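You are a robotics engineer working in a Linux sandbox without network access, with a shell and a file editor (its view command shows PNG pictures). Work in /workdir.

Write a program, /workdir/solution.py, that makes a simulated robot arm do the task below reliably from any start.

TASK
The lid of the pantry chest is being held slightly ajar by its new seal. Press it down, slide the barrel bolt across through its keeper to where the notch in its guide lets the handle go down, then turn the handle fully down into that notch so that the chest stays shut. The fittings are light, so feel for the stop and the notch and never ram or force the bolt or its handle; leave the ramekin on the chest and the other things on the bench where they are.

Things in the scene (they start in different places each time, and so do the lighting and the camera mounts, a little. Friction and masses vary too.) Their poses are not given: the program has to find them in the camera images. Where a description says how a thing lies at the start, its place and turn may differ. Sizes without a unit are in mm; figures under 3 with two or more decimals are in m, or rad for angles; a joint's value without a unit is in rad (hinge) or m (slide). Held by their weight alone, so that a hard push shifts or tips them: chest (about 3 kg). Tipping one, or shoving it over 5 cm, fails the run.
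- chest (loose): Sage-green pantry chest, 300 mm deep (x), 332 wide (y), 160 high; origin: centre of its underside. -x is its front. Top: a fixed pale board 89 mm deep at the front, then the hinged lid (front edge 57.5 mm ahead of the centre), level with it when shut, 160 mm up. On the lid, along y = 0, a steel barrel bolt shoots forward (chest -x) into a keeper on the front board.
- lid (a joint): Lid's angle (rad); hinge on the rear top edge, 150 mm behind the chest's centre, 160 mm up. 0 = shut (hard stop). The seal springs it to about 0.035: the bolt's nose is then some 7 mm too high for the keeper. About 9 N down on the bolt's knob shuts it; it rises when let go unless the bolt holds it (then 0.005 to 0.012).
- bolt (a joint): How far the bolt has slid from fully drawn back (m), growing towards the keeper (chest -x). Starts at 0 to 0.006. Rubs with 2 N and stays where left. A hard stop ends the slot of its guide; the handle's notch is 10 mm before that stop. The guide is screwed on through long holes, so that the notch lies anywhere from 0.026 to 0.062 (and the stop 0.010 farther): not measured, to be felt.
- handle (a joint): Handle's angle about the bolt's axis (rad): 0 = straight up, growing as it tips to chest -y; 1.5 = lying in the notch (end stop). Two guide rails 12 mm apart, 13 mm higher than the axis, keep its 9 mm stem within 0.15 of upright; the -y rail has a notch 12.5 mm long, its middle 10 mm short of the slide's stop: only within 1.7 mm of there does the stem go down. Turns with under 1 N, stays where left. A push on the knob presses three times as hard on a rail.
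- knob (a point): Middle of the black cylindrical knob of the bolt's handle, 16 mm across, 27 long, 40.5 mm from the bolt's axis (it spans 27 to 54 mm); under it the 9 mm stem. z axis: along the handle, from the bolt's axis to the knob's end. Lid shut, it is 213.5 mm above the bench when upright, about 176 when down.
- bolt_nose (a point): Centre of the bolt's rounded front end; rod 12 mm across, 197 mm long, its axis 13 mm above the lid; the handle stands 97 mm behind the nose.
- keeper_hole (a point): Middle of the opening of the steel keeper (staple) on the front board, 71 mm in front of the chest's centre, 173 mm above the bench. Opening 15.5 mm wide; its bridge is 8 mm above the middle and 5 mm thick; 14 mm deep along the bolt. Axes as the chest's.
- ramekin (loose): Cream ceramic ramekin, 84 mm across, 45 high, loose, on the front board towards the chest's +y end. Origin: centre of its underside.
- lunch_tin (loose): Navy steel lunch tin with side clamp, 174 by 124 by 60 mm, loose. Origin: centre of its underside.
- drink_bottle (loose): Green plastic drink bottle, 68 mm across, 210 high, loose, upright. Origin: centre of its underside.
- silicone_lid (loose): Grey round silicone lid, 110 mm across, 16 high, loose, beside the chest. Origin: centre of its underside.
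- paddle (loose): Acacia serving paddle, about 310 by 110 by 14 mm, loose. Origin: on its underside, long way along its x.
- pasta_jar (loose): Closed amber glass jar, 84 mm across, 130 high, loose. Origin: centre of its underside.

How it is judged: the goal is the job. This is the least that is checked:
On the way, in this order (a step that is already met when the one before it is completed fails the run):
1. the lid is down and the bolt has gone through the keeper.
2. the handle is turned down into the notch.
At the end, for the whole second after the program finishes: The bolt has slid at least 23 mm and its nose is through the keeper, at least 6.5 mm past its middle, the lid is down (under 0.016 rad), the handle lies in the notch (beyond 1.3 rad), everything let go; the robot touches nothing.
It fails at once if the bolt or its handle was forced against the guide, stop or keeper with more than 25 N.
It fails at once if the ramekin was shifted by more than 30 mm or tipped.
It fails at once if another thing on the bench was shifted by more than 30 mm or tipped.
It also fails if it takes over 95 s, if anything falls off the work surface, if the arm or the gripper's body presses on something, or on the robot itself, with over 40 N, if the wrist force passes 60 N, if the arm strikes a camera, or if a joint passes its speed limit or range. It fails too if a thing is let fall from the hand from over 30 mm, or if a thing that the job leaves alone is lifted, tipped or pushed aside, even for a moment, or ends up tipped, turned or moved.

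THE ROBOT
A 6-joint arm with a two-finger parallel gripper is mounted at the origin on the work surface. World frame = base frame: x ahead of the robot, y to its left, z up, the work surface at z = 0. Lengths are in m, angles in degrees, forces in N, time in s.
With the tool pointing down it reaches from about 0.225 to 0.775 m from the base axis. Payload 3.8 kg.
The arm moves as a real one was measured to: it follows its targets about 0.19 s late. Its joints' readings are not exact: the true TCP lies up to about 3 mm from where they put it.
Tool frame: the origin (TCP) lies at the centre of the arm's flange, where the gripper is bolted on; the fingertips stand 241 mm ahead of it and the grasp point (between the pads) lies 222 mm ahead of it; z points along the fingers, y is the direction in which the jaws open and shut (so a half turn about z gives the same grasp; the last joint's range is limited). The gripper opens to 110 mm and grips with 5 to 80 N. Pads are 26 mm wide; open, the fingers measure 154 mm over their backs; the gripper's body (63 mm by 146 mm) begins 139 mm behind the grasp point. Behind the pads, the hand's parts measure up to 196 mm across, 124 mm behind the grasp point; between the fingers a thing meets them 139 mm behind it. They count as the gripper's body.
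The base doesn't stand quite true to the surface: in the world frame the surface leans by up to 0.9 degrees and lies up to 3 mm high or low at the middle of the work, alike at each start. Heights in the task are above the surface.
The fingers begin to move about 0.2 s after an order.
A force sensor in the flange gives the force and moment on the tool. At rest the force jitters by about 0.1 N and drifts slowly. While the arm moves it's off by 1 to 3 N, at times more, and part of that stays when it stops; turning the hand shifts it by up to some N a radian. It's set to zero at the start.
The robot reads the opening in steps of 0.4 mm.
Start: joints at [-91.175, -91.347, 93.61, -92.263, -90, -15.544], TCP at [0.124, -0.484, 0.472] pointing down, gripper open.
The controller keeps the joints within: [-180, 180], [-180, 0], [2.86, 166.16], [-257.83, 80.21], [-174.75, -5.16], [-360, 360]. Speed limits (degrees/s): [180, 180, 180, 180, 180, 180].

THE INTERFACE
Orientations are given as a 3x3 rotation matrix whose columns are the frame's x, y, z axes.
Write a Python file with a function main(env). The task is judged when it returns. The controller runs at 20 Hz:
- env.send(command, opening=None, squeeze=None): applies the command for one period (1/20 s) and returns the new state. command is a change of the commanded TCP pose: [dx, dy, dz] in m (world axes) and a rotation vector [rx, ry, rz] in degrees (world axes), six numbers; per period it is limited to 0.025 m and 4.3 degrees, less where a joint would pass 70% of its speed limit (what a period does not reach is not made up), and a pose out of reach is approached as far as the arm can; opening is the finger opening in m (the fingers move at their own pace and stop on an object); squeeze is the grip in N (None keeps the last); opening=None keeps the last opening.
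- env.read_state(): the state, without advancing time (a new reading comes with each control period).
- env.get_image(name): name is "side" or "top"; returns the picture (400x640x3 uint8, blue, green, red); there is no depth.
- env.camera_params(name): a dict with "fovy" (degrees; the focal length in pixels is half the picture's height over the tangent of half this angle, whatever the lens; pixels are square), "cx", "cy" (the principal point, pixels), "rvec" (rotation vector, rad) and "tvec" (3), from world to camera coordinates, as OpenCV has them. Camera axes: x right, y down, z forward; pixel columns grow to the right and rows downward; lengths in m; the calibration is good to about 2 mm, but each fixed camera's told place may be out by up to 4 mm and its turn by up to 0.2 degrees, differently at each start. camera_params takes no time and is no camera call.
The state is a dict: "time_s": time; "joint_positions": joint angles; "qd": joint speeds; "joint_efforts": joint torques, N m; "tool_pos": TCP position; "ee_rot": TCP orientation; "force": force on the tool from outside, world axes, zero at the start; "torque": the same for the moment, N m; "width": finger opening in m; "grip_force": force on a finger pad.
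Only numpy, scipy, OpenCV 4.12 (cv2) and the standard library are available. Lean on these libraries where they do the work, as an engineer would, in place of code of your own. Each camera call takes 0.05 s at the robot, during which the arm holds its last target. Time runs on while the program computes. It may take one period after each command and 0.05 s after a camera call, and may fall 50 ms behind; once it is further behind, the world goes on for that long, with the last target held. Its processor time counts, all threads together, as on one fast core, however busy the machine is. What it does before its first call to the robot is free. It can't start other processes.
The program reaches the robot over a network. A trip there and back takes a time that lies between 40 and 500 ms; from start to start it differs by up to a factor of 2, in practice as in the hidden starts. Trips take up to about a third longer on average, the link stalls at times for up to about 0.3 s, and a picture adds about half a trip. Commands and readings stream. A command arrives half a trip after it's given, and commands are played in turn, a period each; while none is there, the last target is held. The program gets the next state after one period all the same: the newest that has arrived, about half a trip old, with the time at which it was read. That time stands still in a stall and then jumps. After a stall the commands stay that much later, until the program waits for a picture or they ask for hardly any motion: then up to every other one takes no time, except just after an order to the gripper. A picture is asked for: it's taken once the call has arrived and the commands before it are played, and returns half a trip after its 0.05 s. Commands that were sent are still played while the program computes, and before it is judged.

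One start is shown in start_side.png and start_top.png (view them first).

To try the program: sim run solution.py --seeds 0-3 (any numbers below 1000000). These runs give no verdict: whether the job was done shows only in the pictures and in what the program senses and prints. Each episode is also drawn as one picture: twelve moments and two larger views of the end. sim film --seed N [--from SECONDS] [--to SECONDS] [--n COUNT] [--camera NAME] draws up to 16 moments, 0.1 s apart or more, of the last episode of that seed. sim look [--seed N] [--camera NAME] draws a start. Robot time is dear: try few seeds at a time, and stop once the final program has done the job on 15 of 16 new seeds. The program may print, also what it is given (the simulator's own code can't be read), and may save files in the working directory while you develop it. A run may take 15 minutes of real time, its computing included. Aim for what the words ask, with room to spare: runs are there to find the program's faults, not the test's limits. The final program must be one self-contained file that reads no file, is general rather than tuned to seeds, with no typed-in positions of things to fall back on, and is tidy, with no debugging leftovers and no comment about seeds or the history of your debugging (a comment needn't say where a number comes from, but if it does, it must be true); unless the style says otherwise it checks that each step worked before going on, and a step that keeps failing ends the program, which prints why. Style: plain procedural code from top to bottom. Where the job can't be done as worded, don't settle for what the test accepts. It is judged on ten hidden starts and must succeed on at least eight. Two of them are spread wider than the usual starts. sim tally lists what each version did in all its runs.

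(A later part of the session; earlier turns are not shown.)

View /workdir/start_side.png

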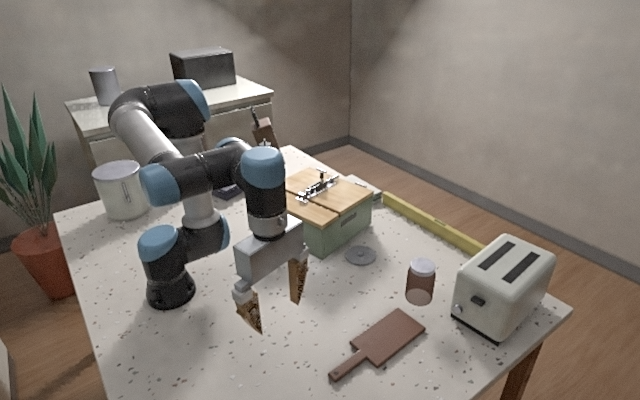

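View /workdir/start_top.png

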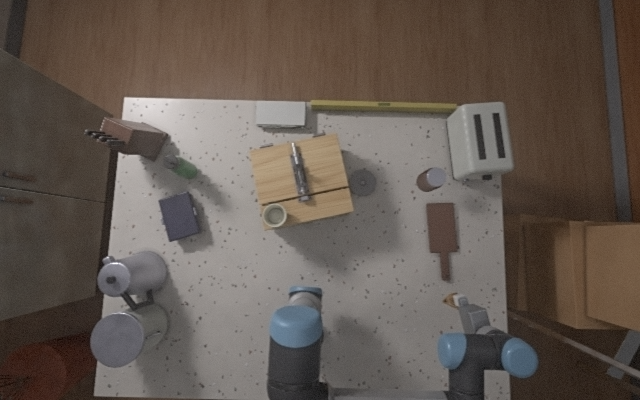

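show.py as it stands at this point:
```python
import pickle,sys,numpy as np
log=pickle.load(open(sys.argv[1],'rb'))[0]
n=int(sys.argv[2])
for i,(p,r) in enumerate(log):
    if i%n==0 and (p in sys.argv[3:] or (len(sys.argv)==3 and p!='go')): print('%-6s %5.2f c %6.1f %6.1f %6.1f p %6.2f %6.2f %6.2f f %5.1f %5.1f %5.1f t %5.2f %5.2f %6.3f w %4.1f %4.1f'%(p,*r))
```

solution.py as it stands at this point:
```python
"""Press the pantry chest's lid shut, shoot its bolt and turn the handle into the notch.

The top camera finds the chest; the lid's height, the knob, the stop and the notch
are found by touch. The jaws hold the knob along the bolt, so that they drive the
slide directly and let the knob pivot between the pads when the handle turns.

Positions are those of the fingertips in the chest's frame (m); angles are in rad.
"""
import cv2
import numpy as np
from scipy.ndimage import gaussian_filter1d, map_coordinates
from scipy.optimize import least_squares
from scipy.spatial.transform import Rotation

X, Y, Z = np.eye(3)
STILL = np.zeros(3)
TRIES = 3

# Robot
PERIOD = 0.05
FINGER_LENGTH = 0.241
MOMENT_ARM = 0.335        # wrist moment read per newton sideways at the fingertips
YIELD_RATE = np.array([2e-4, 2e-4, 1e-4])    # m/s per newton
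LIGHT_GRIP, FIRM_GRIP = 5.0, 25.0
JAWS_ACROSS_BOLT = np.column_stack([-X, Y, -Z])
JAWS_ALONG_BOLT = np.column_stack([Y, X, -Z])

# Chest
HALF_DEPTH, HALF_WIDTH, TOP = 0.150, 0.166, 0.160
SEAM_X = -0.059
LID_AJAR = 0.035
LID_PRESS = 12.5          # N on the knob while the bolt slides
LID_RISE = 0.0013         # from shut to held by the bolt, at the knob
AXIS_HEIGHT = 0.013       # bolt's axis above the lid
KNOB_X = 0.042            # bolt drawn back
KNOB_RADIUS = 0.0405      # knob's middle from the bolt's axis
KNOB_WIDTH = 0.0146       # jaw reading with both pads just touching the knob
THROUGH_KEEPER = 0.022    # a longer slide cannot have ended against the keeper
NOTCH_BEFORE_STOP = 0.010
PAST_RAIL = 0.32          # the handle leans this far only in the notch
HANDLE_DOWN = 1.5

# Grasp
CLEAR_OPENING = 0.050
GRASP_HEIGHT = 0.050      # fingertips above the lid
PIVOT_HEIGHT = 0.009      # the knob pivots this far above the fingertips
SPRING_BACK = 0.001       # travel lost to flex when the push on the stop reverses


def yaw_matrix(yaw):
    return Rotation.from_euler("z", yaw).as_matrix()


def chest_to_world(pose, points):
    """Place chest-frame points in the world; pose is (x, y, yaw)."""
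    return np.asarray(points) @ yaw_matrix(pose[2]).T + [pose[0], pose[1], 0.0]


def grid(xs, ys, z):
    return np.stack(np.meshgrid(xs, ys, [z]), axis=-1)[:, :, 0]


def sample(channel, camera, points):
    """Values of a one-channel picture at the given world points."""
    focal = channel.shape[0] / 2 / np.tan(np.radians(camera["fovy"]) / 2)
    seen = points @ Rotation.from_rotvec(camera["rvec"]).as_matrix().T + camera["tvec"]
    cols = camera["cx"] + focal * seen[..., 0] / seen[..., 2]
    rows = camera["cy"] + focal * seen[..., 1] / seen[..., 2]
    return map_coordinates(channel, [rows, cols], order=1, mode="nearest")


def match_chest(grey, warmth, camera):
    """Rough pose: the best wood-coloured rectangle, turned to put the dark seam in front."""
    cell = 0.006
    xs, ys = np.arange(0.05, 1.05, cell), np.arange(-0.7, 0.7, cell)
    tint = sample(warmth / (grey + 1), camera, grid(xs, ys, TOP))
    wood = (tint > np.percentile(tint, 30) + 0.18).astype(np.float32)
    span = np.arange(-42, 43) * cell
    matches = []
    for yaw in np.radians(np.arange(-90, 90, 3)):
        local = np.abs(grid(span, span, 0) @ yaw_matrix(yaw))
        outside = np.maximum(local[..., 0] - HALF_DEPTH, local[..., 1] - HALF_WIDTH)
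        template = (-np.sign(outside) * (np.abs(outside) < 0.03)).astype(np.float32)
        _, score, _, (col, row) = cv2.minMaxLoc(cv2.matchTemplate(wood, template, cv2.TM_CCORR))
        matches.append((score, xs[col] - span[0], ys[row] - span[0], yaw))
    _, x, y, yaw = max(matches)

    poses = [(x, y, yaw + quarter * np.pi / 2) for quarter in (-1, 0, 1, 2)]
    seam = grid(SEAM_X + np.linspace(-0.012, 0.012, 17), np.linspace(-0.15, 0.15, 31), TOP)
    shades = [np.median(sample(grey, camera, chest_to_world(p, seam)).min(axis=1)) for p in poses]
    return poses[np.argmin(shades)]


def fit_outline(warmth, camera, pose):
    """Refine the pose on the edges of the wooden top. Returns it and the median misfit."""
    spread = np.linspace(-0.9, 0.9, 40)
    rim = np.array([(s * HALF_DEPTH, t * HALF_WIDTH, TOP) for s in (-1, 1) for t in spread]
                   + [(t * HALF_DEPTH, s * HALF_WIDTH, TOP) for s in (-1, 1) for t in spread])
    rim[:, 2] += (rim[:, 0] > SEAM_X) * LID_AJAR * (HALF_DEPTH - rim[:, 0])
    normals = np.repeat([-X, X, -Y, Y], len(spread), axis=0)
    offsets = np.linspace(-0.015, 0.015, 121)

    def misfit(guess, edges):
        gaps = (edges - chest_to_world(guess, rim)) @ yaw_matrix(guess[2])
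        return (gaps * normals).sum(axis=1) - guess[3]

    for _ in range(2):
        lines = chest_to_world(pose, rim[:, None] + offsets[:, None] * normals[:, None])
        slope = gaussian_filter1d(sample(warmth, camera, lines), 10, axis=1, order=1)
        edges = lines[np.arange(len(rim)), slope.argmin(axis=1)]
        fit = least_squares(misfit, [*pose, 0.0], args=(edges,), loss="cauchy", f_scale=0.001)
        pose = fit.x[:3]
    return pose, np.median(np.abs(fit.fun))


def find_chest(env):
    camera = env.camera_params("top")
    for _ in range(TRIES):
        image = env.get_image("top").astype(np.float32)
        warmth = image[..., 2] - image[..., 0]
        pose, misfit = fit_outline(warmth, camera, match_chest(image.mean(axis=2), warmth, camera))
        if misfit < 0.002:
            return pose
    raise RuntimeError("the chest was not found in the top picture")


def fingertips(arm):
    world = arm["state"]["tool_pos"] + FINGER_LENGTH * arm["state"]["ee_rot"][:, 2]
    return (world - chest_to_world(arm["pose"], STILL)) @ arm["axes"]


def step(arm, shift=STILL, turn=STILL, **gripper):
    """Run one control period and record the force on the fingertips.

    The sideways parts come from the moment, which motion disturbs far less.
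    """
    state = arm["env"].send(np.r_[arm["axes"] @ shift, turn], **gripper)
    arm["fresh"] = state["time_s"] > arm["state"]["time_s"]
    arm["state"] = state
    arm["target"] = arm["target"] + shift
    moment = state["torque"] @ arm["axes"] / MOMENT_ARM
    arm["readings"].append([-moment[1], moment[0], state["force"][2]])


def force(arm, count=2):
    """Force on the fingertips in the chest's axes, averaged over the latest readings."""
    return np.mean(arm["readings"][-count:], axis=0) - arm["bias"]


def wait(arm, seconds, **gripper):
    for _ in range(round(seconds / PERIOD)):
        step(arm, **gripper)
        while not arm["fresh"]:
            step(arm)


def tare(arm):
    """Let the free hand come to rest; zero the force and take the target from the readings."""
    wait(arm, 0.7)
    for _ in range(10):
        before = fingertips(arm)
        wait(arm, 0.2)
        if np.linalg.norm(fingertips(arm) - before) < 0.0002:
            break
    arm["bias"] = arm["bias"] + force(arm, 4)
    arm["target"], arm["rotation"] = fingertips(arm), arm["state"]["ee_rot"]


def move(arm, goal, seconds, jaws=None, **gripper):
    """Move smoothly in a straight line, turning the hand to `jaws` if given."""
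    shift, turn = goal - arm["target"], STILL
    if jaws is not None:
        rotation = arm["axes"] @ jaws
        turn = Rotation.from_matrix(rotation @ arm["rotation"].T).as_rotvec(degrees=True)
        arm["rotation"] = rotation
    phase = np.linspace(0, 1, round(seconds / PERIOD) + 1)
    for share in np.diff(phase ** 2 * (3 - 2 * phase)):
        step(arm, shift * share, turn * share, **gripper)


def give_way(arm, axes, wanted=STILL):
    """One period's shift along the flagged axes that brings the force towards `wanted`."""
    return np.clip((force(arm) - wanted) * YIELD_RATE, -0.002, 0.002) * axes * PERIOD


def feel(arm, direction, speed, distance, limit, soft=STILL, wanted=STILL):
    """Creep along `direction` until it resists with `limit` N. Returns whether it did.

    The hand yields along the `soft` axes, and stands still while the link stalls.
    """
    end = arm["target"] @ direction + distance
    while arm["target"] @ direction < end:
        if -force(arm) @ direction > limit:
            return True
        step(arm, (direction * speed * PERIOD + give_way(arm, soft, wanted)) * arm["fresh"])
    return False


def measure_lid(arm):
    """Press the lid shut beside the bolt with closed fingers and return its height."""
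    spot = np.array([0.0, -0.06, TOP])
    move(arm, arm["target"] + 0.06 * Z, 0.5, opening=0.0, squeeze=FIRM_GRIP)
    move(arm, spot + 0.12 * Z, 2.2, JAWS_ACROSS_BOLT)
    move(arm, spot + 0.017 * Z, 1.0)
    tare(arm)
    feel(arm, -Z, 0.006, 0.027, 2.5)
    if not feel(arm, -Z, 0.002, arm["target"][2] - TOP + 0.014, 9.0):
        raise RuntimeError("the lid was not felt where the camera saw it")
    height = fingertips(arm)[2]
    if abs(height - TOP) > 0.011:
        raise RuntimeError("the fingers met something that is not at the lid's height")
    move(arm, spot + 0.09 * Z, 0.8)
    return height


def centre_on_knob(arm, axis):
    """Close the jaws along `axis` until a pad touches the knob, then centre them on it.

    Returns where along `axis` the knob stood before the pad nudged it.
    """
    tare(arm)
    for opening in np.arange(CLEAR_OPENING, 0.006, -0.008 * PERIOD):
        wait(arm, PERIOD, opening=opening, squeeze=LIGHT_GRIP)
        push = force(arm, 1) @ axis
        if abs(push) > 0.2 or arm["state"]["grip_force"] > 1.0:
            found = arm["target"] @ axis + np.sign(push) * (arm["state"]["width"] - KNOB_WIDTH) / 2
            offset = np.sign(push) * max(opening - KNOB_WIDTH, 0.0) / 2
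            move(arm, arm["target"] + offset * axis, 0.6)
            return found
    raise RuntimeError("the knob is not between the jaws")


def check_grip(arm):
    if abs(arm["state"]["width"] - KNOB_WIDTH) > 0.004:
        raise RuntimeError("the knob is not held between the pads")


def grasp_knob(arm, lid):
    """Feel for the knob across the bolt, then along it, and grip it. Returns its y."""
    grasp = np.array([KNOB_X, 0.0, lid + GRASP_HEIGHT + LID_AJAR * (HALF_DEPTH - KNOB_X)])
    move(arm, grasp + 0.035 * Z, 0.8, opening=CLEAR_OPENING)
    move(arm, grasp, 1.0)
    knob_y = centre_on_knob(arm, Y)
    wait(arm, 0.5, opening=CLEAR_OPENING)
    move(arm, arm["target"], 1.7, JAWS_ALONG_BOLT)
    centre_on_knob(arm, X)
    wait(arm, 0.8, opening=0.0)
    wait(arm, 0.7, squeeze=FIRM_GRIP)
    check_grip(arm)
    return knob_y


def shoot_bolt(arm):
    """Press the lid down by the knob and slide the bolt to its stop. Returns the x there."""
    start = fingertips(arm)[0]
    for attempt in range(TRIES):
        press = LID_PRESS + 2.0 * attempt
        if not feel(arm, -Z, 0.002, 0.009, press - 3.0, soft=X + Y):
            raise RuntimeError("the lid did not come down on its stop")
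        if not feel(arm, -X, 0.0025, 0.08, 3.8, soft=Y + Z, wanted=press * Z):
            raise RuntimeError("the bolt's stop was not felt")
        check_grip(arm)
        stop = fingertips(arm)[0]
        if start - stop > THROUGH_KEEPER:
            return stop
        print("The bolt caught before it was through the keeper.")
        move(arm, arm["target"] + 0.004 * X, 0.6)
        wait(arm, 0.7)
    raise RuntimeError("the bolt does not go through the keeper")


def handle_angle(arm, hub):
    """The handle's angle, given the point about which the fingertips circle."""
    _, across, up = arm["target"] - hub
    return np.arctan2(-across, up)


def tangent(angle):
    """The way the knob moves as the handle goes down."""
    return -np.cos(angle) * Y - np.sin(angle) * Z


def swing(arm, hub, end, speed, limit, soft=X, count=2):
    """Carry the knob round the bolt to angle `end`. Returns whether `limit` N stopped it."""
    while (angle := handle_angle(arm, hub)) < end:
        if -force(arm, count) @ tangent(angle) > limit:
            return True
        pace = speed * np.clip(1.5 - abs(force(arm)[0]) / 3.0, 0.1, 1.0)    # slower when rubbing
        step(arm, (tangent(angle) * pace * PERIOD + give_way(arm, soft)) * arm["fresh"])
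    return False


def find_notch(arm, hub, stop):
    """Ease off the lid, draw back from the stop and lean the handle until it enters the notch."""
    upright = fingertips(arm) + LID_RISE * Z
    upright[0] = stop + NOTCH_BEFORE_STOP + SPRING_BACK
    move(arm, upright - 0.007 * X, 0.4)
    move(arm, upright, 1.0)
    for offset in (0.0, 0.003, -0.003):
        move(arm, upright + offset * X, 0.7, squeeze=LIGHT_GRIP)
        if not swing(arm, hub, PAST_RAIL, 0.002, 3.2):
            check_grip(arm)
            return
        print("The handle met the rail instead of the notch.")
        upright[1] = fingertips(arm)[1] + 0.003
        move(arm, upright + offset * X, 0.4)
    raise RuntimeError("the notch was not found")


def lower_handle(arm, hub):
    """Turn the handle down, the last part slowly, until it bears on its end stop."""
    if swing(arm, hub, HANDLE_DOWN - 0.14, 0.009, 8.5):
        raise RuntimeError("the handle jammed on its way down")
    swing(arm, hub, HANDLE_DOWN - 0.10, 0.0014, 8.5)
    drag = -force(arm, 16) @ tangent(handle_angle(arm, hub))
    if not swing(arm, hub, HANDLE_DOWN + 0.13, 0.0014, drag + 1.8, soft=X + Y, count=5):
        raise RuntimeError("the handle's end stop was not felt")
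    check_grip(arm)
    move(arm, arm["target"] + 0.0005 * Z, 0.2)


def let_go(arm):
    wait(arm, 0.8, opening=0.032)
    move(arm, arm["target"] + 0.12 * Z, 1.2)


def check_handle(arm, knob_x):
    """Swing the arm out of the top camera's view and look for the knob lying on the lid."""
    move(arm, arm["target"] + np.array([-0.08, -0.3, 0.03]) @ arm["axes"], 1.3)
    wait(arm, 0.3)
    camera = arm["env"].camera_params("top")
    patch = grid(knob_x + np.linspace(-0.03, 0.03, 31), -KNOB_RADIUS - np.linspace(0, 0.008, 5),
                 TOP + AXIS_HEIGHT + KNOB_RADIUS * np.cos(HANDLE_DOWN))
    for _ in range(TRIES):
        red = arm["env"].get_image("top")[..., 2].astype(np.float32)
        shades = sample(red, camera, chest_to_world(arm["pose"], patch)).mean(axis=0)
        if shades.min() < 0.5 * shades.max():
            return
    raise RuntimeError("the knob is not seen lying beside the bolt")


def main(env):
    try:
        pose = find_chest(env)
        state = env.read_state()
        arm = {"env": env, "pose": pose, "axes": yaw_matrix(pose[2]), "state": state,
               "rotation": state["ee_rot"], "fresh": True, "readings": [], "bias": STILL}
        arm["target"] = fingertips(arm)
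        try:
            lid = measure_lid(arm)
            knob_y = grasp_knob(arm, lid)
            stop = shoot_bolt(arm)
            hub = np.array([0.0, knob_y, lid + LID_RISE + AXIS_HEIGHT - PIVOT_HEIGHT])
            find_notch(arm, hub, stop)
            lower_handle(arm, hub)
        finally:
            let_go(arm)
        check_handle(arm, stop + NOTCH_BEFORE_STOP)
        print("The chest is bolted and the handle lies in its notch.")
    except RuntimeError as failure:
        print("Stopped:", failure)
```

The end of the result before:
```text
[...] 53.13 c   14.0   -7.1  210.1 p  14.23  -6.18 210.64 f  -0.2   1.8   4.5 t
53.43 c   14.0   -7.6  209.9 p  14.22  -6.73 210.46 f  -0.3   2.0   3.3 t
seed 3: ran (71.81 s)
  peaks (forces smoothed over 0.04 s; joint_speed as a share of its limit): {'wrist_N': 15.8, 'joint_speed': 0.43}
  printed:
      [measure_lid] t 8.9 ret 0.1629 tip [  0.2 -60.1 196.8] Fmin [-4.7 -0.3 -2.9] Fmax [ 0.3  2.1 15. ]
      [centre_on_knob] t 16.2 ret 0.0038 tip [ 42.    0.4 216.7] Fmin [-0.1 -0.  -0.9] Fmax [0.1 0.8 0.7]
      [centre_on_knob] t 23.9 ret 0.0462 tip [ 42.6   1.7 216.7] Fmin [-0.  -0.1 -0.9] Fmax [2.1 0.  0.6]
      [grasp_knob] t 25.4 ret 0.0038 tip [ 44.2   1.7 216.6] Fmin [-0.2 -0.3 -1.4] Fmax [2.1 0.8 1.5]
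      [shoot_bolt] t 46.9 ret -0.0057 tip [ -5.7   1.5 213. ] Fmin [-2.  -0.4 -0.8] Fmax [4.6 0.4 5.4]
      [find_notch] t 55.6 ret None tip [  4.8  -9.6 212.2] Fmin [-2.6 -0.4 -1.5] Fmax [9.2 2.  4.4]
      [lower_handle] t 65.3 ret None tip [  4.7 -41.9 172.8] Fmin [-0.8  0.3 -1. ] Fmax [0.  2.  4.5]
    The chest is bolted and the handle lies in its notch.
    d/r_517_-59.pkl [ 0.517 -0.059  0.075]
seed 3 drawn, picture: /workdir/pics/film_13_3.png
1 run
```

```bash
cd /workdir; sed -i 's/^PAST_RAIL = 0.32/PAST_RAIL = 0.42/; s/PAST_RAIL, 0.002, 3.2/PAST_RAIL, 0.002, 3.8/' solution.py
(cat solution.py; echo "SPRING_BACK=0.009"; cat harness.py) > dev.py; sim run dev.py --seeds 2; python3 show.py d/r_502_41.pkl 6 find_ | cut -c8-80 | tail -n +20
(cat solution.py; echo "LID_PRESS=1.0"; cat harness.py) > dev.py; sim run dev.py --seeds 3
```

```text
seed 2: ran (65.48 s)
  peaks (forces smoothed over 0.04 s; joint_speed as a share of its limit): {'wrist_N': 15.65, 'joint_speed': 0.43}
  printed:
      [measure_lid] t 9.0 ret 0.1616 tip [ 2.000e-01 -6.020e+01  2.039e+02] Fmin [-4.4 -0.2 -3.3] Fmax [ 0.5  2.5 14. ]
      [centre_on_knob] t 15.6 ret 0.0065 tip [ 42.    1.4 215.4] Fmin [-0.1 -0.1 -1.5] Fmax [0.  0.7 1.3]
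      [centre_on_knob] t 23.3 ret 0.0382 tip [ 41.3   4.7 215.4] Fmin [-2.  -0.1 -1. ] Fmax [0.  0.1 1.2]
      [grasp_knob] t 24.8 ret 0.0065 tip [ 40.    4.7 215.3] Fmin [-2.  -0.3 -2.1] Fmax [0.2 0.7 1.3]
      [shoot_bolt] t 44.9 ret -0.0018 tip [ -1.8   4.7 210.8] Fmin [-2.  -0.2  0.4] Fmax [ 4.2  0.9 14. ]
    The handle met the rail instead of the notch.
    The handle met the rail instead of the notch.
    The handle met the rail instead of the notch.
      [find_notch] t 61.3 ret None tip [ 14.7  -7.7 210.7] Fmin [-2.7 -0.4 -3. ] Fmax [ 7.9  3.9 11.1]
    Stopped: the notch was not found
    d/r_502_41.pkl [0.502 0.041 0.396]
seed 2 drawn, picture: /workdir/pics/film_14_2.png
1 run
50.73 c   16.6   -2.4  211.3 p  16.78  -1.57 211.74 f  -0.2   1.2   3.5 t
51.03 c   16.6   -3.0  211.1 p  16.77  -2.16 211.64 f  -0.1   1.2   4.2 t
51.33 c   16.6   -3.6  211.0 p  16.77  -2.73 211.52 f  -0.1   1.4   3.9 t
51.63 c   16.6   -4.2  210.9 p  16.76  -3.29 211.40 f  -0.1   1.7   4.7 t
51.93 c   16.5   -4.8  210.7 p  16.76  -3.83 211.25 f  -0.1   2.0   4.1 t
52.23 c   16.5   -5.3  210.6 p  16.75  -4.37 211.11 f  -0.2   2.3   4.9 t
52.53 c   16.5   -5.9  210.4 p  16.73  -4.89 210.94 f  -0.3   2.7   4.2 t
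52.83 c   17.1   -2.5  211.8 p  16.72  -5.41 210.79 f  -0.4   3.2   4.2 t
53.13 c   17.8   -1.9  212.1 p  16.87  -3.73 211.45 f  -1.0   0.5   1.6 t
53.43 c   19.6   -1.9  212.1 p  17.14  -2.03 211.93 f  -2.7  -0.3  -1.8 t
53.73 c   20.1   -2.0  212.1 p  18.64  -1.94 211.95 f  -2.6  -0.4  -0.8 t
54.03 c   20.0   -2.4  212.0 p  19.73  -1.96 211.96 f  -2.5  -0.1  -0.3 t
54.33 c   19.8   -2.8  211.9 p  19.73  -2.15 211.91 f  -2.3   1.0   0.2 t
54.63 c   19.7   -3.2  211.8 p  19.66  -2.49 211.86 f  -1.7   1.2   0.1 t
54.93 c   19.6   -3.8  211.7 p  19.60  -2.88 211.80 f  -1.1   1.4   0.3 t
55.23 c   19.5   -4.4  211.6 p  19.56  -3.38 211.72 f  -0.7   1.7   0.6 t
55.53 c   19.5   -5.0  211.4 p  19.53  -3.92 211.61 f  -0.5   2.2   0.9 t
55.83 c   19.5   -5.6  211.3 p  19.52  -4.43 211.50 f  -0.5   2.6   1.8 t
56.13 c   19.4   -6.1  211.1 p  19.51  -4.95 211.38 f  -0.4   3.2   2.1 t
56.43 c   19.8   -4.2  211.6 p  19.50  -5.48 211.24 f  -0.5   3.7   1.7 t
56.73 c   19.8   -2.1  212.1 p  19.59  -5.00 211.36 f  -1.0   1.9   1.2 t
57.03 c   16.5   -2.1  212.1 p  19.73  -2.47 211.90 f  -2.0  -0.1  -1.1 t
57.33 c   14.2   -2.1  212.1 p  17.93  -2.11 212.04 f   2.6  -0.1  -1.9 t
57.63 c   14.3   -2.5  212.0 p  14.95  -2.09 212.05 f   2.5  -0.2  -2.6 t
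57.93 c   14.5   -2.9  212.0 p  14.51  -2.21 212.00 f   2.4   1.1  -1.6 t
58.23 c   14.6   -3.4  211.9 p  14.59  -2.57 211.95 f   1.7   1.2  -1.2 t
58.53 c   14.7   -3.9  211.7 p  14.66  -3.00 211.85 f   0.9   1.3  -0.6 t
58.83 c   14.7   -4.5  211.6 p  14.71  -3.53 211.74 f   0.3   1.4  -0.4 t
59.13 c   14.7   -5.1  211.4 p  14.74  -4.10 211.62 f  -0.1   1.6  -0.1 t
59.43 c   14.7   -5.7  211.3 p  14.75  -4.66 211.48 f  -0.3   1.9   0.7 t
59.73 c   14.7   -6.3  211.1 p  14.75  -5.21 211.36 f  -0.4   2.2   1.3 t
60.03 c   14.7   -6.8  211.0 p  14.75  -5.75 211.23 f  -0.5   2.5   1.4 t
60.33 c   14.7   -7.4  210.8 p  14.74  -6.29 211.09 f  -0.5   2.9   1.8 t
60.63 c   14.6   -8.0  210.6 p  14.73  -6.85 210.93 f  -0.4   3.1   2.5 t
60.93 c   14.6   -8.3  210.5 p  14.72  -7.39 210.77 f  -0.4   3.3   2.8 t
61.23 c   14.2   -4.5  212.0 p  14.68  -7.87 210.62 f  -0.5   3.3   2.7 t
seed 3: ran (78.61 s)
  peaks (forces smoothed over 0.04 s; joint_speed as a share of its limit): {'wrist_N': 15.8, 'joint_speed': 0.43}
  printed:
      [measure_lid] t 8.9 ret 0.1629 tip [  0.2 -60.1 196.8] Fmin [-4.7 -0.3 -2.9] Fmax [ 0.3  2.1 15. ]
      [centre_on_knob] t 16.2 ret 0.0038 tip [ 42.    0.4 216.7] Fmin [-0.1 -0.  -0.9] Fmax [0.1 0.8 0.7]
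      [centre_on_knob] t 23.9 ret 0.0462 tip [ 42.6   1.7 216.7] Fmin [-0.  -0.1 -0.9] Fmax [2.1 0.  0.6]
      [grasp_knob] t 25.4 ret 0.0038 tip [ 44.2   1.7 216.6] Fmin [-0.2 -0.3 -1.4] Fmax [2.1 0.8 1.5]
    The bolt caught before it was through the keeper.
    The bolt caught before it was through the keeper.
      [shoot_bolt] t 51.8 ret -0.0056 tip [ -5.6   1.5 213. ] Fmin [-2.  -0.5 -3.9] Fmax [5.3 0.6 5.1]
      [find_notch] t 62.7 ret None tip [  4.8 -14.  210.7] Fmin [-2.6 -0.3 -1.6] Fmax [8.7 2.1 4.7]
      [lower_handle] t 72.1 ret None tip [  4.7 -42.  172.5] Fmin [-1.   0.3 -0.3] Fmax [0.  2.  4.8]
    The chest is bolted and the handle lies in its notch.
    d/r_517_-59.pkl [ 0.517 -0.059  0.075]
seed 3 drawn, picture: /workdir/pics/film_15_3.png
1 run
```

```bash
cd /workdir; python3 - <<'E'
s=open('solution.py').read()
def rep(a,b):
    global s
    assert s.count(a)==1,a
    s=s.replace(a,b)
rep('''THROUGH_KEEPER:
            return stop''','''THROUGH_KEEPER:
            print(f"The bolt met its stop after {1000 * (start - stop):.0f} mm.")
            return stop''')
rep('''    check_grip(arm)
    move(arm, arm["target"] + 0.0005''','''    check_grip(arm)
    print(f"The handle met its end stop at about {handle_angle(arm, hub):.2f} rad.")
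    move(arm, arm["target"] + 0.0005''')
rep('''            stop = shoot_bolt(arm)
''','''            gripped = len(arm["readings"])
            stop = shoot_bolt(arm)
''')
rep('''            lower_handle(arm, hub)
''','''            lower_handle(arm, hub)
            peaks = np.abs(np.array(arm["readings"][gripped:]) - arm["bias"]).max(axis=0)
            print("Greatest force on the knob (along, across, down):", peaks.round(1), "N")
''')
open('solution.py','w').write(s)
E
sed -n '1,50p;118,400p' solution.py; sim run solution.py --seeds 100-105
```

```text
"""Press the pantry chest's lid shut, shoot its bolt and turn the handle into the notch.

The top camera finds the chest; the lid's height, the knob, the stop and the notch
are found by touch. The jaws hold the knob along the bolt, so that they drive the
slide directly and let the knob pivot between the pads when the handle turns.

Positions are those of the fingertips in the chest's frame (m); angles are in rad.
"""
import cv2
import numpy as np
from scipy.ndimage import gaussian_filter1d, map_coordinates
from scipy.optimize import least_squares
from scipy.spatial.transform import Rotation

X, Y, Z = np.eye(3)
STILL = np.zeros(3)
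TRIES = 3

# Robot
PERIOD = 0.05
FINGER_LENGTH = 0.241
MOMENT_ARM = 0.335        # wrist moment read per newton sideways at the fingertips
YIELD_RATE = np.array([2e-4, 2e-4, 1e-4])    # m/s per newton
LIGHT_GRIP, FIRM_GRIP = 5.0, 25.0
JAWS_ACROSS_BOLT = np.column_stack([-X, Y, -Z])
JAWS_ALONG_BOLT = np.column_stack([Y, X, -Z])

# Chest
HALF_DEPTH, HALF_WIDTH, TOP = 0.150, 0.166, 0.160
SEAM_X = -0.059
LID_AJAR = 0.035
LID_PRESS = 12.5          # N on the knob while the bolt slides
LID_RISE = 0.0013         # from shut to held by the bolt, at the knob
AXIS_HEIGHT = 0.013       # bolt's axis above the lid
KNOB_X = 0.042            # bolt drawn back
KNOB_RADIUS = 0.0405      # knob's middle from the bolt's axis
KNOB_WIDTH = 0.0146       # jaw reading with both pads just touching the knob
THROUGH_KEEPER = 0.022    # a longer slide cannot have ended against the keeper
NOTCH_BEFORE_STOP = 0.010
PAST_RAIL = 0.42          # the handle leans this far only in the notch
HANDLE_DOWN = 1.5

# Grasp
CLEAR_OPENING = 0.050
GRASP_HEIGHT = 0.050      # fingertips above the lid
PIVOT_HEIGHT = 0.009      # the knob pivots this far above the fingertips
SPRING_BACK = 0.001       # travel lost to flex when the push on the stop reverses


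def yaw_matrix(yaw):
    for _ in range(TRIES):
        image = env.get_image("top").astype(np.float32)
        warmth = image[..., 2] - image[..., 0]
        pose, misfit = fit_outline(warmth, camera, match_chest(image.mean(axis=2), warmth, camera))
        if misfit < 0.002:
            return pose
    raise RuntimeError("the chest was not found in the top picture")


def fingertips(arm):
    world = arm["state"]["tool_pos"] + FINGER_LENGTH * arm["state"]["ee_rot"][:, 2]
    return (world - chest_to_world(arm["pose"], STILL)) @ arm["axes"]


def step(arm, shift=STILL, turn=STILL, **gripper):
    """Run one control period and record the force on the fingertips.

    The sideways parts come from the moment, which motion disturbs far less.
    """
    state = arm["env"].send(np.r_[arm["axes"] @ shift, turn], **gripper)
    arm["fresh"] = state["time_s"] > arm["state"]["time_s"]
    arm["state"] = state
    arm["target"] = arm["target"] + shift
    moment = state["torque"] @ arm["axes"] / MOMENT_ARM
    arm["readings"].append([-moment[1], moment[0], state["force"][2]])


def force(arm, count=2):
    """Force on the fingertips in the chest's axes, averaged over the latest readings."""
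    return np.mean(arm["readings"][-count:], axis=0) - arm["bias"]


def wait(arm, seconds, **gripper):
    for _ in range(round(seconds / PERIOD)):
        step(arm, **gripper)
        while not arm["fresh"]:
            step(arm)


def tare(arm):
    """Let the free hand come to rest; zero the force and take the target from the readings."""
    wait(arm, 0.7)
    for _ in range(10):
        before = fingertips(arm)
        wait(arm, 0.2)
        if np.linalg.norm(fingertips(arm) - before) < 0.0002:
            break
    arm["bias"] = arm["bias"] + force(arm, 4)
    arm["target"], arm["rotation"] = fingertips(arm), arm["state"]["ee_rot"]


def move(arm, goal, seconds, jaws=None, **gripper):
    """Move smoothly in a straight line, turning the hand to `jaws` if given."""
    shift, turn = goal - arm["target"], STILL
    if jaws is not None:
        rotation = arm["axes"] @ jaws
        turn = Rotation.from_matrix(rotation @ arm["rotation"].T).as_rotvec(degrees=True)
        arm["rotation"] = rotation
    phase = np.linspace(0, 1, round(seconds / PERIOD) + 1)
    for share in np.diff(phase ** 2 * (3 - 2 * phase)):
        step(arm, shift * share, turn * share, **gripper)


def give_way(arm, axes, wanted=STILL):
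    """One period's shift along the flagged axes that brings the force towards `wanted`."""
    return np.clip((force(arm) - wanted) * YIELD_RATE, -0.002, 0.002) * axes * PERIOD


def feel(arm, direction, speed, distance, limit, soft=STILL, wanted=STILL):
    """Creep along `direction` until it resists with `limit` N. Returns whether it did.

    The hand yields along the `soft` axes, and stands still while the link stalls.
    """
    end = arm["target"] @ direction + distance
    while arm["target"] @ direction < end:
        if -force(arm) @ direction > limit:
            return True
        step(arm, (direction * speed * PERIOD + give_way(arm, soft, wanted)) * arm["fresh"])
    return False


def measure_lid(arm):
    """Press the lid shut beside the bolt with closed fingers and return its height."""
    spot = np.array([0.0, -0.06, TOP])
    move(arm, arm["target"] + 0.06 * Z, 0.5, opening=0.0, squeeze=FIRM_GRIP)
    move(arm, spot + 0.12 * Z, 2.2, JAWS_ACROSS_BOLT)
    move(arm, spot + 0.017 * Z, 1.0)
    tare(arm)
    feel(arm, -Z, 0.006, 0.027, 2.5)
    if not feel(arm, -Z, 0.002, arm["target"][2] - TOP + 0.014, 9.0):
        raise RuntimeError("the lid was not felt where the camera saw it")
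    height = fingertips(arm)[2]
    if abs(height - TOP) > 0.011:
        raise RuntimeError("the fingers met something that is not at the lid's height")
    move(arm, spot + 0.09 * Z, 0.8)
    return height


def centre_on_knob(arm, axis):
    """Close the jaws along `axis` until a pad touches the knob, then centre them on it.

    Returns where along `axis` the knob stood before the pad nudged it.
    """
    tare(arm)
    for opening in np.arange(CLEAR_OPENING, 0.006, -0.008 * PERIOD):
        wait(arm, PERIOD, opening=opening, squeeze=LIGHT_GRIP)
        push = force(arm, 1) @ axis
        if abs(push) > 0.2 or arm["state"]["grip_force"] > 1.0:
            found = arm["target"] @ axis + np.sign(push) * (arm["state"]["width"] - KNOB_WIDTH) / 2
            offset = np.sign(push) * max(opening - KNOB_WIDTH, 0.0) / 2
            move(arm, arm["target"] + offset * axis, 0.6)
            return found
    raise RuntimeError("the knob is not between the jaws")


def check_grip(arm):
    if abs(arm["state"]["width"] - KNOB_WIDTH) > 0.004:
        raise RuntimeError("the knob is not held between the pads")


def grasp_knob(arm, lid):
    """Feel for the knob across the bolt, then along it, and grip it. Returns its y."""
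    grasp = np.array([KNOB_X, 0.0, lid + GRASP_HEIGHT + LID_AJAR * (HALF_DEPTH - KNOB_X)])
    move(arm, grasp + 0.035 * Z, 0.8, opening=CLEAR_OPENING)
    move(arm, grasp, 1.0)
    knob_y = centre_on_knob(arm, Y)
    wait(arm, 0.5, opening=CLEAR_OPENING)
    move(arm, arm["target"], 1.7, JAWS_ALONG_BOLT)
    centre_on_knob(arm, X)
    wait(arm, 0.8, opening=0.0)
    wait(arm, 0.7, squeeze=FIRM_GRIP)
    check_grip(arm)
    return knob_y


def shoot_bolt(arm):
    """Press the lid down by the knob and slide the bolt to its stop. Returns the x there."""
    start = fingertips(arm)[0]
    for attempt in range(TRIES):
        press = LID_PRESS + 2.0 * attempt
        if not feel(arm, -Z, 0.002, 0.009, press - 3.0, soft=X + Y):
            raise RuntimeError("the lid did not come down on its stop")
        if not feel(arm, -X, 0.0025, 0.08, 3.8, soft=Y + Z, wanted=press * Z):
            raise RuntimeError("the bolt's stop was not felt")
        check_grip(arm)
        stop = fingertips(arm)[0]
        if start - stop > THROUGH_KEEPER:
            print(f"The bolt met its stop after {1000 * (start - stop):.0f} mm.")
            return stop
        print("The bolt caught before it was through the keeper.")
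        move(arm, arm["target"] + 0.004 * X, 0.6)
        wait(arm, 0.7)
    raise RuntimeError("the bolt does not go through the keeper")


def handle_angle(arm, hub):
    """The handle's angle, given the point about which the fingertips circle."""
    _, across, up = arm["target"] - hub
    return np.arctan2(-across, up)


def tangent(angle):
    """The way the knob moves as the handle goes down."""
    return -np.cos(angle) * Y - np.sin(angle) * Z


def swing(arm, hub, end, speed, limit, soft=X, count=2):
    """Carry the knob round the bolt to angle `end`. Returns whether `limit` N stopped it."""
    while (angle := handle_angle(arm, hub)) < end:
        if -force(arm, count) @ tangent(angle) > limit:
            return True
        pace = speed * np.clip(1.5 - abs(force(arm)[0]) / 3.0, 0.1, 1.0)    # slower when rubbing
        step(arm, (tangent(angle) * pace * PERIOD + give_way(arm, soft)) * arm["fresh"])
    return False


def find_notch(arm, hub, stop):
    """Ease off the lid, draw back from the stop and lean the handle until it enters the notch."""
    upright = fingertips(arm) + LID_RISE * Z
    upright[0] = stop + NOTCH_BEFORE_STOP + SPRING_BACK
    move(arm, upright - 0.007 * X, 0.4)
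    move(arm, upright, 1.0)
    for offset in (0.0, 0.003, -0.003):
        move(arm, upright + offset * X, 0.7, squeeze=LIGHT_GRIP)
        if not swing(arm, hub, PAST_RAIL, 0.002, 3.8):
            check_grip(arm)
            return
        print("The handle met the rail instead of the notch.")
        upright[1] = fingertips(arm)[1] + 0.003
        move(arm, upright + offset * X, 0.4)
    raise RuntimeError("the notch was not found")


def lower_handle(arm, hub):
    """Turn the handle down, the last part slowly, until it bears on its end stop."""
    if swing(arm, hub, HANDLE_DOWN - 0.14, 0.009, 8.5):
        raise RuntimeError("the handle jammed on its way down")
    swing(arm, hub, HANDLE_DOWN - 0.10, 0.0014, 8.5)
    drag = -force(arm, 16) @ tangent(handle_angle(arm, hub))
    if not swing(arm, hub, HANDLE_DOWN + 0.13, 0.0014, drag + 1.8, soft=X + Y, count=5):
        raise RuntimeError("the handle's end stop was not felt")
    check_grip(arm)
    print(f"The handle met its end stop at about {handle_angle(arm, hub):.2f} rad.")
    move(arm, arm["target"] + 0.0005 * Z, 0.2)


def let_go(arm):
    wait(arm, 0.8, opening=0.032)
    move(arm, arm["target"] + 0.12 * Z, 1.2)


def check_handle(arm, knob_x):
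    """Swing the arm out of the top camera's view and look for the knob lying on the lid."""
    move(arm, arm["target"] + np.array([-0.08, -0.3, 0.03]) @ arm["axes"], 1.3)
    wait(arm, 0.3)
    camera = arm["env"].camera_params("top")
    patch = grid(knob_x + np.linspace(-0.03, 0.03, 31), -KNOB_RADIUS - np.linspace(0, 0.008, 5),
                 TOP + AXIS_HEIGHT + KNOB_RADIUS * np.cos(HANDLE_DOWN))
    for _ in range(TRIES):
        red = arm["env"].get_image("top")[..., 2].astype(np.float32)
        shades = sample(red, camera, chest_to_world(arm["pose"], patch)).mean(axis=0)
        if shades.min() < 0.5 * shades.max():
            return
    raise RuntimeError("the knob is not seen lying beside the bolt")


def main(env):
    try:
        pose = find_chest(env)
        state = env.read_state()
        arm = {"env": env, "pose": pose, "axes": yaw_matrix(pose[2]), "state": state,
               "rotation": state["ee_rot"], "fresh": True, "readings": [], "bias": STILL}
        arm["target"] = fingertips(arm)
        try:
            lid = measure_lid(arm)
            knob_y = grasp_knob(arm, lid)
            gripped = len(arm["readings"])
            stop = shoot_bolt(arm)
            hub = np.array([0.0, knob_y, lid + LID_RISE + AXIS_HEIGHT - PIVOT_HEIGHT])
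            find_notch(arm, hub, stop)
            lower_handle(arm, hub)
            peaks = np.abs(np.array(arm["readings"][gripped:]) - arm["bias"]).max(axis=0)
            print("Greatest force on the knob (along, across, down):", peaks.round(1), "N")
        finally:
            let_go(arm)
        check_handle(arm, stop + NOTCH_BEFORE_STOP)
        print("The chest is bolted and the handle lies in its notch.")
    except RuntimeError as failure:
        print("Stopped:", failure)
seed 100: ran (76.78 s)
  peaks (forces smoothed over 0.04 s; joint_speed as a share of its limit): {'wrist_N': 14.55, 'joint_speed': 0.43}
  printed:
    The bolt met its stop after 54 mm.
    The handle met its end stop at about 1.58 rad.
    Greatest force on the knob (along, across, down): [ 8.4  1.9 13.4] N
    The chest is bolted and the handle lies in its notch.
seed 101: ran (72.9 s)
  peaks (forces smoothed over 0.04 s; joint_speed as a share of its limit): {'wrist_N': 14.57, 'joint_speed': 0.43}
  printed:
    The bolt met its stop after 42 mm.
    The handle met its end stop at about 1.49 rad.
    Greatest force on the knob (along, across, down): [ 8.   2.6 14.4] N
    The chest is bolted and the handle lies in its notch.
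seed 102: ran (79.08 s)
  peaks (forces smoothed over 0.04 s; joint_speed as a share of its limit): {'wrist_N': 14.53, 'joint_speed': 0.43}
  printed:
    The bolt met its stop after 56 mm.
    The handle met its end stop at about 1.51 rad.
    Greatest force on the knob (along, across, down): [ 8.2  1.5 14.9] N
    The chest is bolted and the handle lies in its notch.
seed 103: ran (82.45 s)
  peaks (forces smoothed over 0.04 s; joint_speed as a share of its limit): {'wrist_N': 16.94, 'joint_speed': 0.43}
  printed:
    The bolt met its stop after 59 mm.
    The handle met its end stop at about 1.55 rad.
    Greatest force on the knob (along, across, down): [ 8.8  1.7 16.7] N
    The chest is bolted and the handle lies in its notch.
seed 104: ran (81.5 s)
  peaks (forces smoothed over 0.04 s; joint_speed as a share of its limit): {'wrist_N': 15.39, 'joint_speed': 0.43}
  printed:
    The bolt met its stop after 64 mm.
    The handle met its end stop at about 1.50 rad.
    Greatest force on the knob (along, across, down): [ 8.2  2.  15.2] N
    The chest is bolted and the handle lies in its notch.
seed 105: ran (72.39 s)
  peaks (forces smoothed over 0.04 s; joint_speed as a share of its limit): {'wrist_N': 14.46, 'joint_speed': 0.43}
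  printed:
    The bolt met its stop after 42 mm.
    The handle met its end stop at about 1.49 rad.
    Greatest force on the knob (along, across, down): [ 8.3  2.6 13.3] N
    The chest is bolted and the handle lies in its notch.
seed 100 drawn, picture: /workdir/pics/film_21_100.png
seed 101 drawn, picture: /workdir/pics/film_21_101.png
seed 102 drawn, picture: /workdir/pics/film_21_102.png
seed 103 drawn, picture: /workdir/pics/film_21_103.png
seed 104 drawn, picture: /workdir/pics/film_21_104.png
seed 105 drawn, picture: /workdir/pics/film_21_105.png
6 run
```

```bash
cd /workdir; sim run solution.py --seeds 106-115 | grep -v -e printed: -e drawn; python3 - <<'E'
import cv2,glob,numpy as np
T=[]
for s in range(100,116):
    im=cv2.imread(glob.glob('pics/film_*_%d.png'%s)[-1])
    t=cv2.resize(im[815:965,180:400],None,fx=2.2,fy=2.2,interpolation=cv2.INTER_CUBIC); cv2.putText(t,str(s),(5,20),0,.7,(0,0,255),2); T.append(t)
cv2.imwrite('d/z.png',np.vstack([np.hstack(T[i:i+4]) for i in range(0,16,4)]))
E
sim tally
```

View /workdir/d/z.png

```text
seed 106: ran (75.71 s)
  peaks (forces smoothed over 0.04 s; joint_speed as a share of its limit): {'wrist_N': 16.55, 'joint_speed': 0.43}
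    The bolt met its stop after 48 mm.
    The handle met its end stop at about 1.57 rad.
    Greatest force on the knob (along, across, down): [ 9.9  1.6 13.4] N
    The chest is bolted and the handle lies in its notch.
seed 107: ran (70.41 s)
  peaks (forces smoothed over 0.04 s; joint_speed as a share of its limit): {'wrist_N': 13.17, 'joint_speed': 0.43}
    The bolt met its stop after 40 mm.
    The handle met its end stop at about 1.52 rad.
    Greatest force on the knob (along, across, down): [ 8.3  1.3 13.8] N
    The chest is bolted and the handle lies in its notch.
seed 108: ran (81.78 s)
  peaks (forces smoothed over 0.04 s; joint_speed as a share of its limit): {'wrist_N': 14.6, 'joint_speed': 0.43}
    The bolt met its stop after 64 mm.
    The handle met its end stop at about 1.56 rad.
    Greatest force on the knob (along, across, down): [ 8.2  1.3 14.7] N
    The chest is bolted and the handle lies in its notch.
seed 109: ran (67.65 s)
  peaks (forces smoothed over 0.04 s; joint_speed as a share of its limit): {'wrist_N': 14.08, 'joint_speed': 0.43}
    The bolt met its stop after 34 mm.
    The handle met its end stop at about 1.55 rad.
    Greatest force on the knob (along, across, down): [ 7.8  1.6 13.6] N
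    The chest is bolted and the handle lies in its notch.
seed 110: ran (70.49 s)
  peaks (forces smoothed over 0.04 s; joint_speed as a share of its limit): {'wrist_N': 17.18, 'joint_speed': 0.43}
    The bolt met its stop after 37 mm.
    The handle met its end stop at about 1.49 rad.
    Greatest force on the knob (along, across, down): [ 9.9  2.6 16.7] N
    The chest is bolted and the handle lies in its notch.
seed 111: ran (74.78 s)
  peaks (forces smoothed over 0.04 s; joint_speed as a share of its limit): {'wrist_N': 14.38, 'joint_speed': 0.43}
    The bolt met its stop after 48 mm.
    The handle met its end stop at about 1.57 rad.
    Greatest force on the knob (along, across, down): [10.   2.  15.5] N
    The chest is bolted and the handle lies in its notch.
seed 112: ran (81.36 s)
  peaks (forces smoothed over 0.04 s; joint_speed as a share of its limit): {'wrist_N': 15.48, 'joint_speed': 0.43}
    The bolt met its stop after 59 mm.
    The handle met its end stop at about 1.52 rad.
    Greatest force on the knob (along, across, down): [ 8.   1.5 14.5] N
    The chest is bolted and the handle lies in its notch.
seed 113: ran (78.88 s)
  peaks (forces smoothed over 0.04 s; joint_speed as a share of its limit): {'wrist_N': 16.52, 'joint_speed': 0.43}
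    The bolt met its stop after 58 mm.
    The handle met its end stop at about 1.53 rad.
    Greatest force on the knob (along, across, down): [ 8.9  1.3 15.7] N
    The chest is bolted and the handle lies in its notch.
seed 114: ran (69.09 s)
  peaks (forces smoothed over 0.04 s; joint_speed as a share of its limit): {'wrist_N': 14.43, 'joint_speed': 0.43}
    The bolt met its stop after 40 mm.
    The handle met its end stop at about 1.52 rad.
    Greatest force on the knob (along, across, down): [ 7.9  1.3 13.5] N
    The chest is bolted and the handle lies in its notch.
seed 115: ran (75.52 s)
  peaks (forces smoothed over 0.04 s; joint_speed as a share of its limit): {'wrist_N': 16.92, 'joint_speed': 0.43}
    The bolt met its stop after 46 mm.
    The handle met its end stop at about 1.49 rad.
    Greatest force on the knob (along, across, down): [10.   2.8 15.9] N
    The chest is bolted and the handle lies in its notch.
10 run
version 1, cap.py: 2 runs, on seeds 0-1; peak wrist force 0 N, highest fall 0 mm, largest shift of a thing to be left alone 0 mm
version 2, exp.py: 1 runs, on seeds 1; peak wrist force 21 N, highest fall 0 mm, largest shift of a thing to be left alone 0 mm
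version 3, dev.py: 1 runs, on seeds 1; peak wrist force 16 N, highest fall 0 mm, largest shift of a thing to be left alone 0 mm
version 4, dev.py: 4 runs, on seeds 2-5; peak wrist force 19 N, highest fall 0 mm, largest shift of a thing to be left alone 0 mm
version 5, dev.py: 3 runs, on seeds 2-4; peak wrist force 16 N, highest fall 0 mm, largest shift of a thing to be left alone 0 mm
version 6, dev.py: 1 runs, on seeds 2; peak wrist force 16 N, highest fall 0 mm, largest shift of a thing to be left alone 0 mm
version 7, dev.py: 1 runs, on seeds 3; peak wrist force 16 N, highest fall 0 mm, largest shift of a thing to be left alone 0 mm
version 8, dev.py: 1 runs, on seeds 2; peak wrist force 16 N, highest fall 0 mm, largest shift of a thing to be left alone 0 mm
version 9, dev.py: 1 runs, on seeds 3; peak wrist force 16 N, highest fall 0 mm, largest shift of a thing to be left alone 0 mm
version 10, solution.py as it stands: 16 runs, on seeds 100-115; peak wrist force 17 N, highest fall 0 mm, largest shift of a thing to be left alone 0 mm
```

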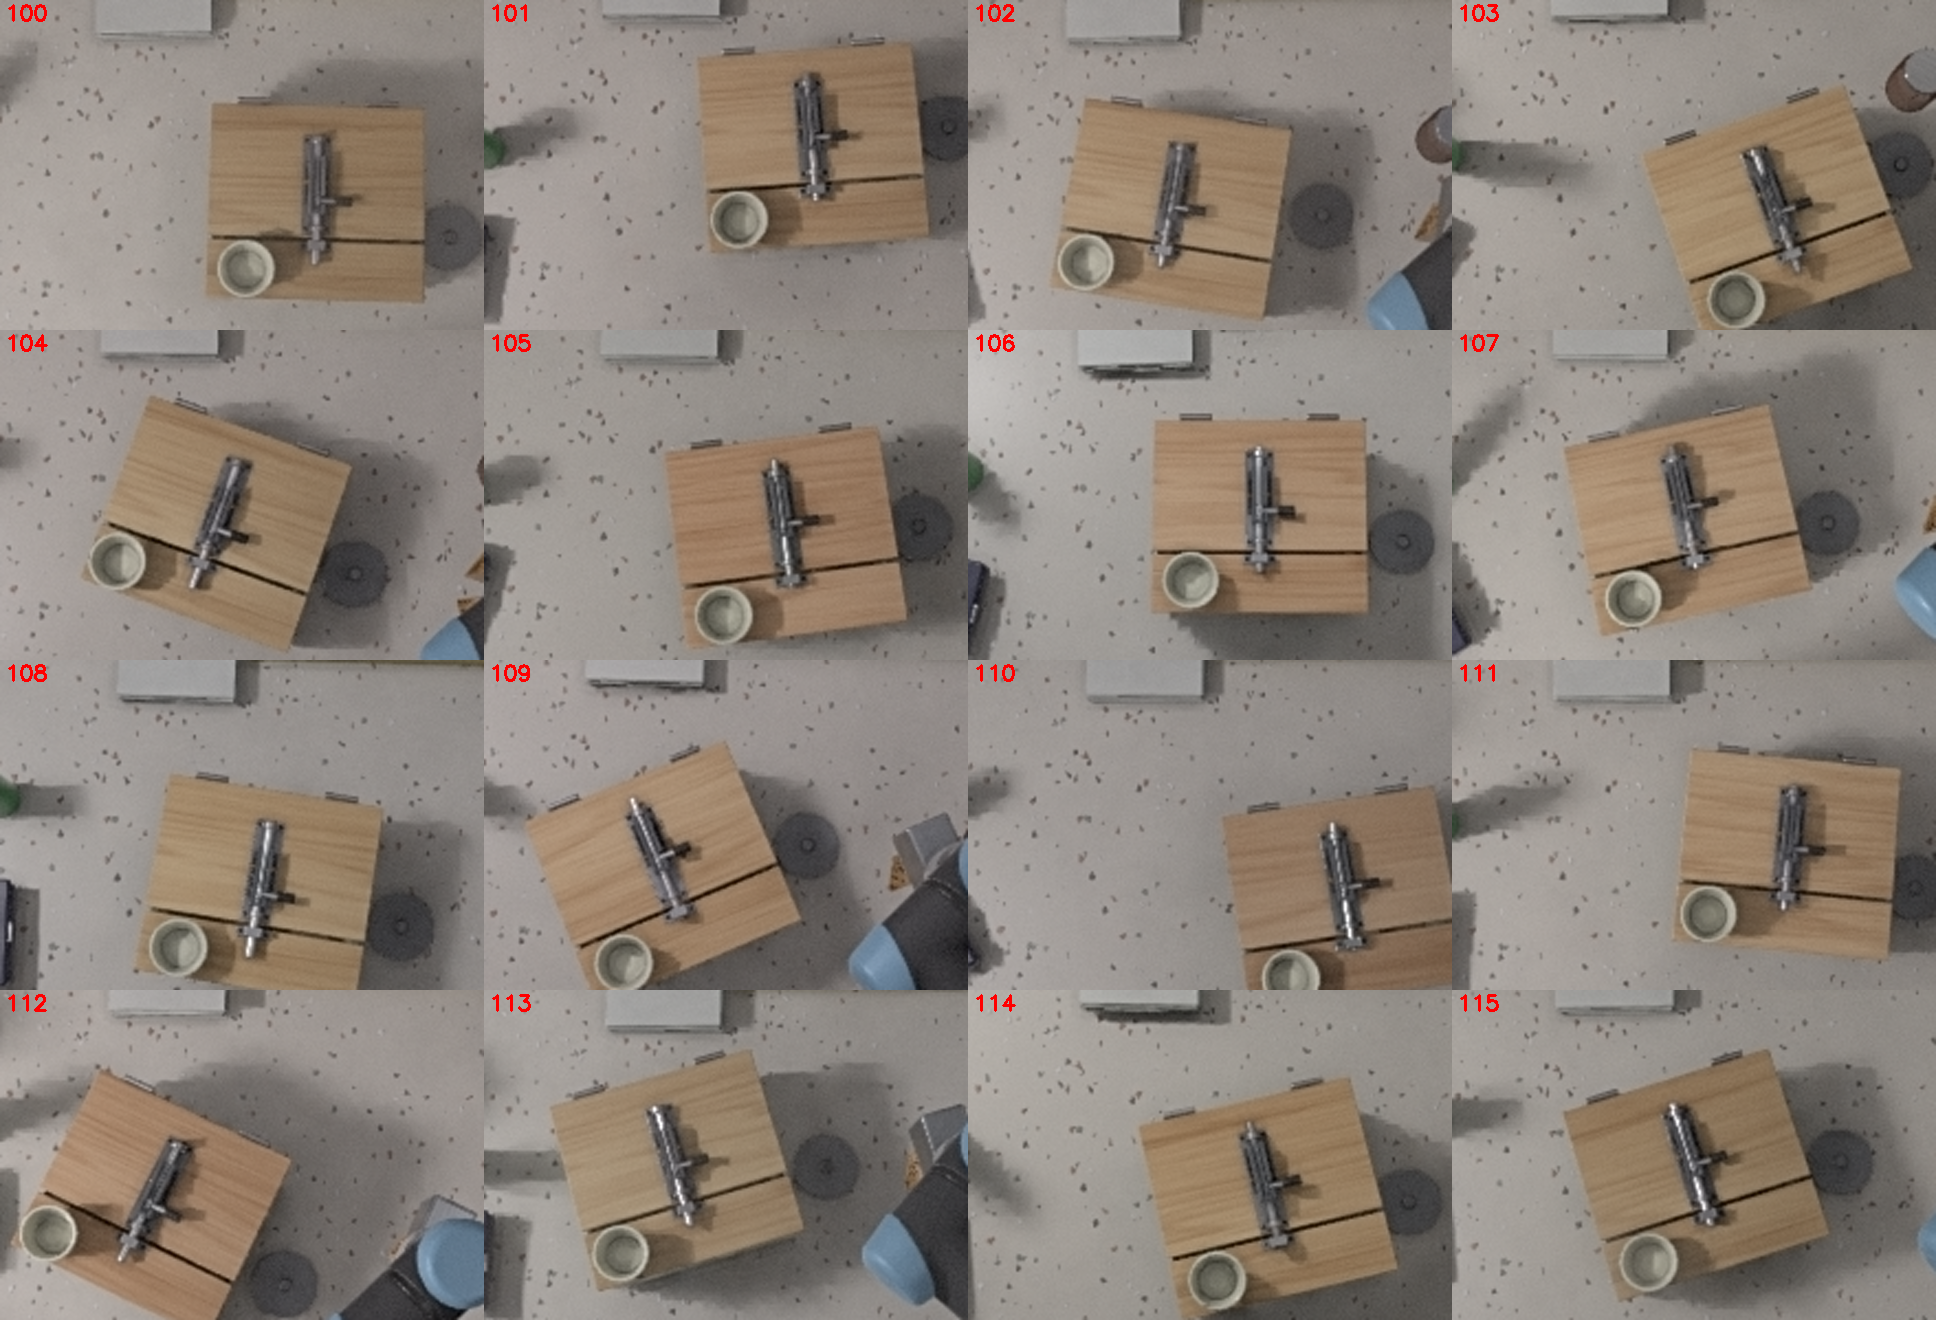

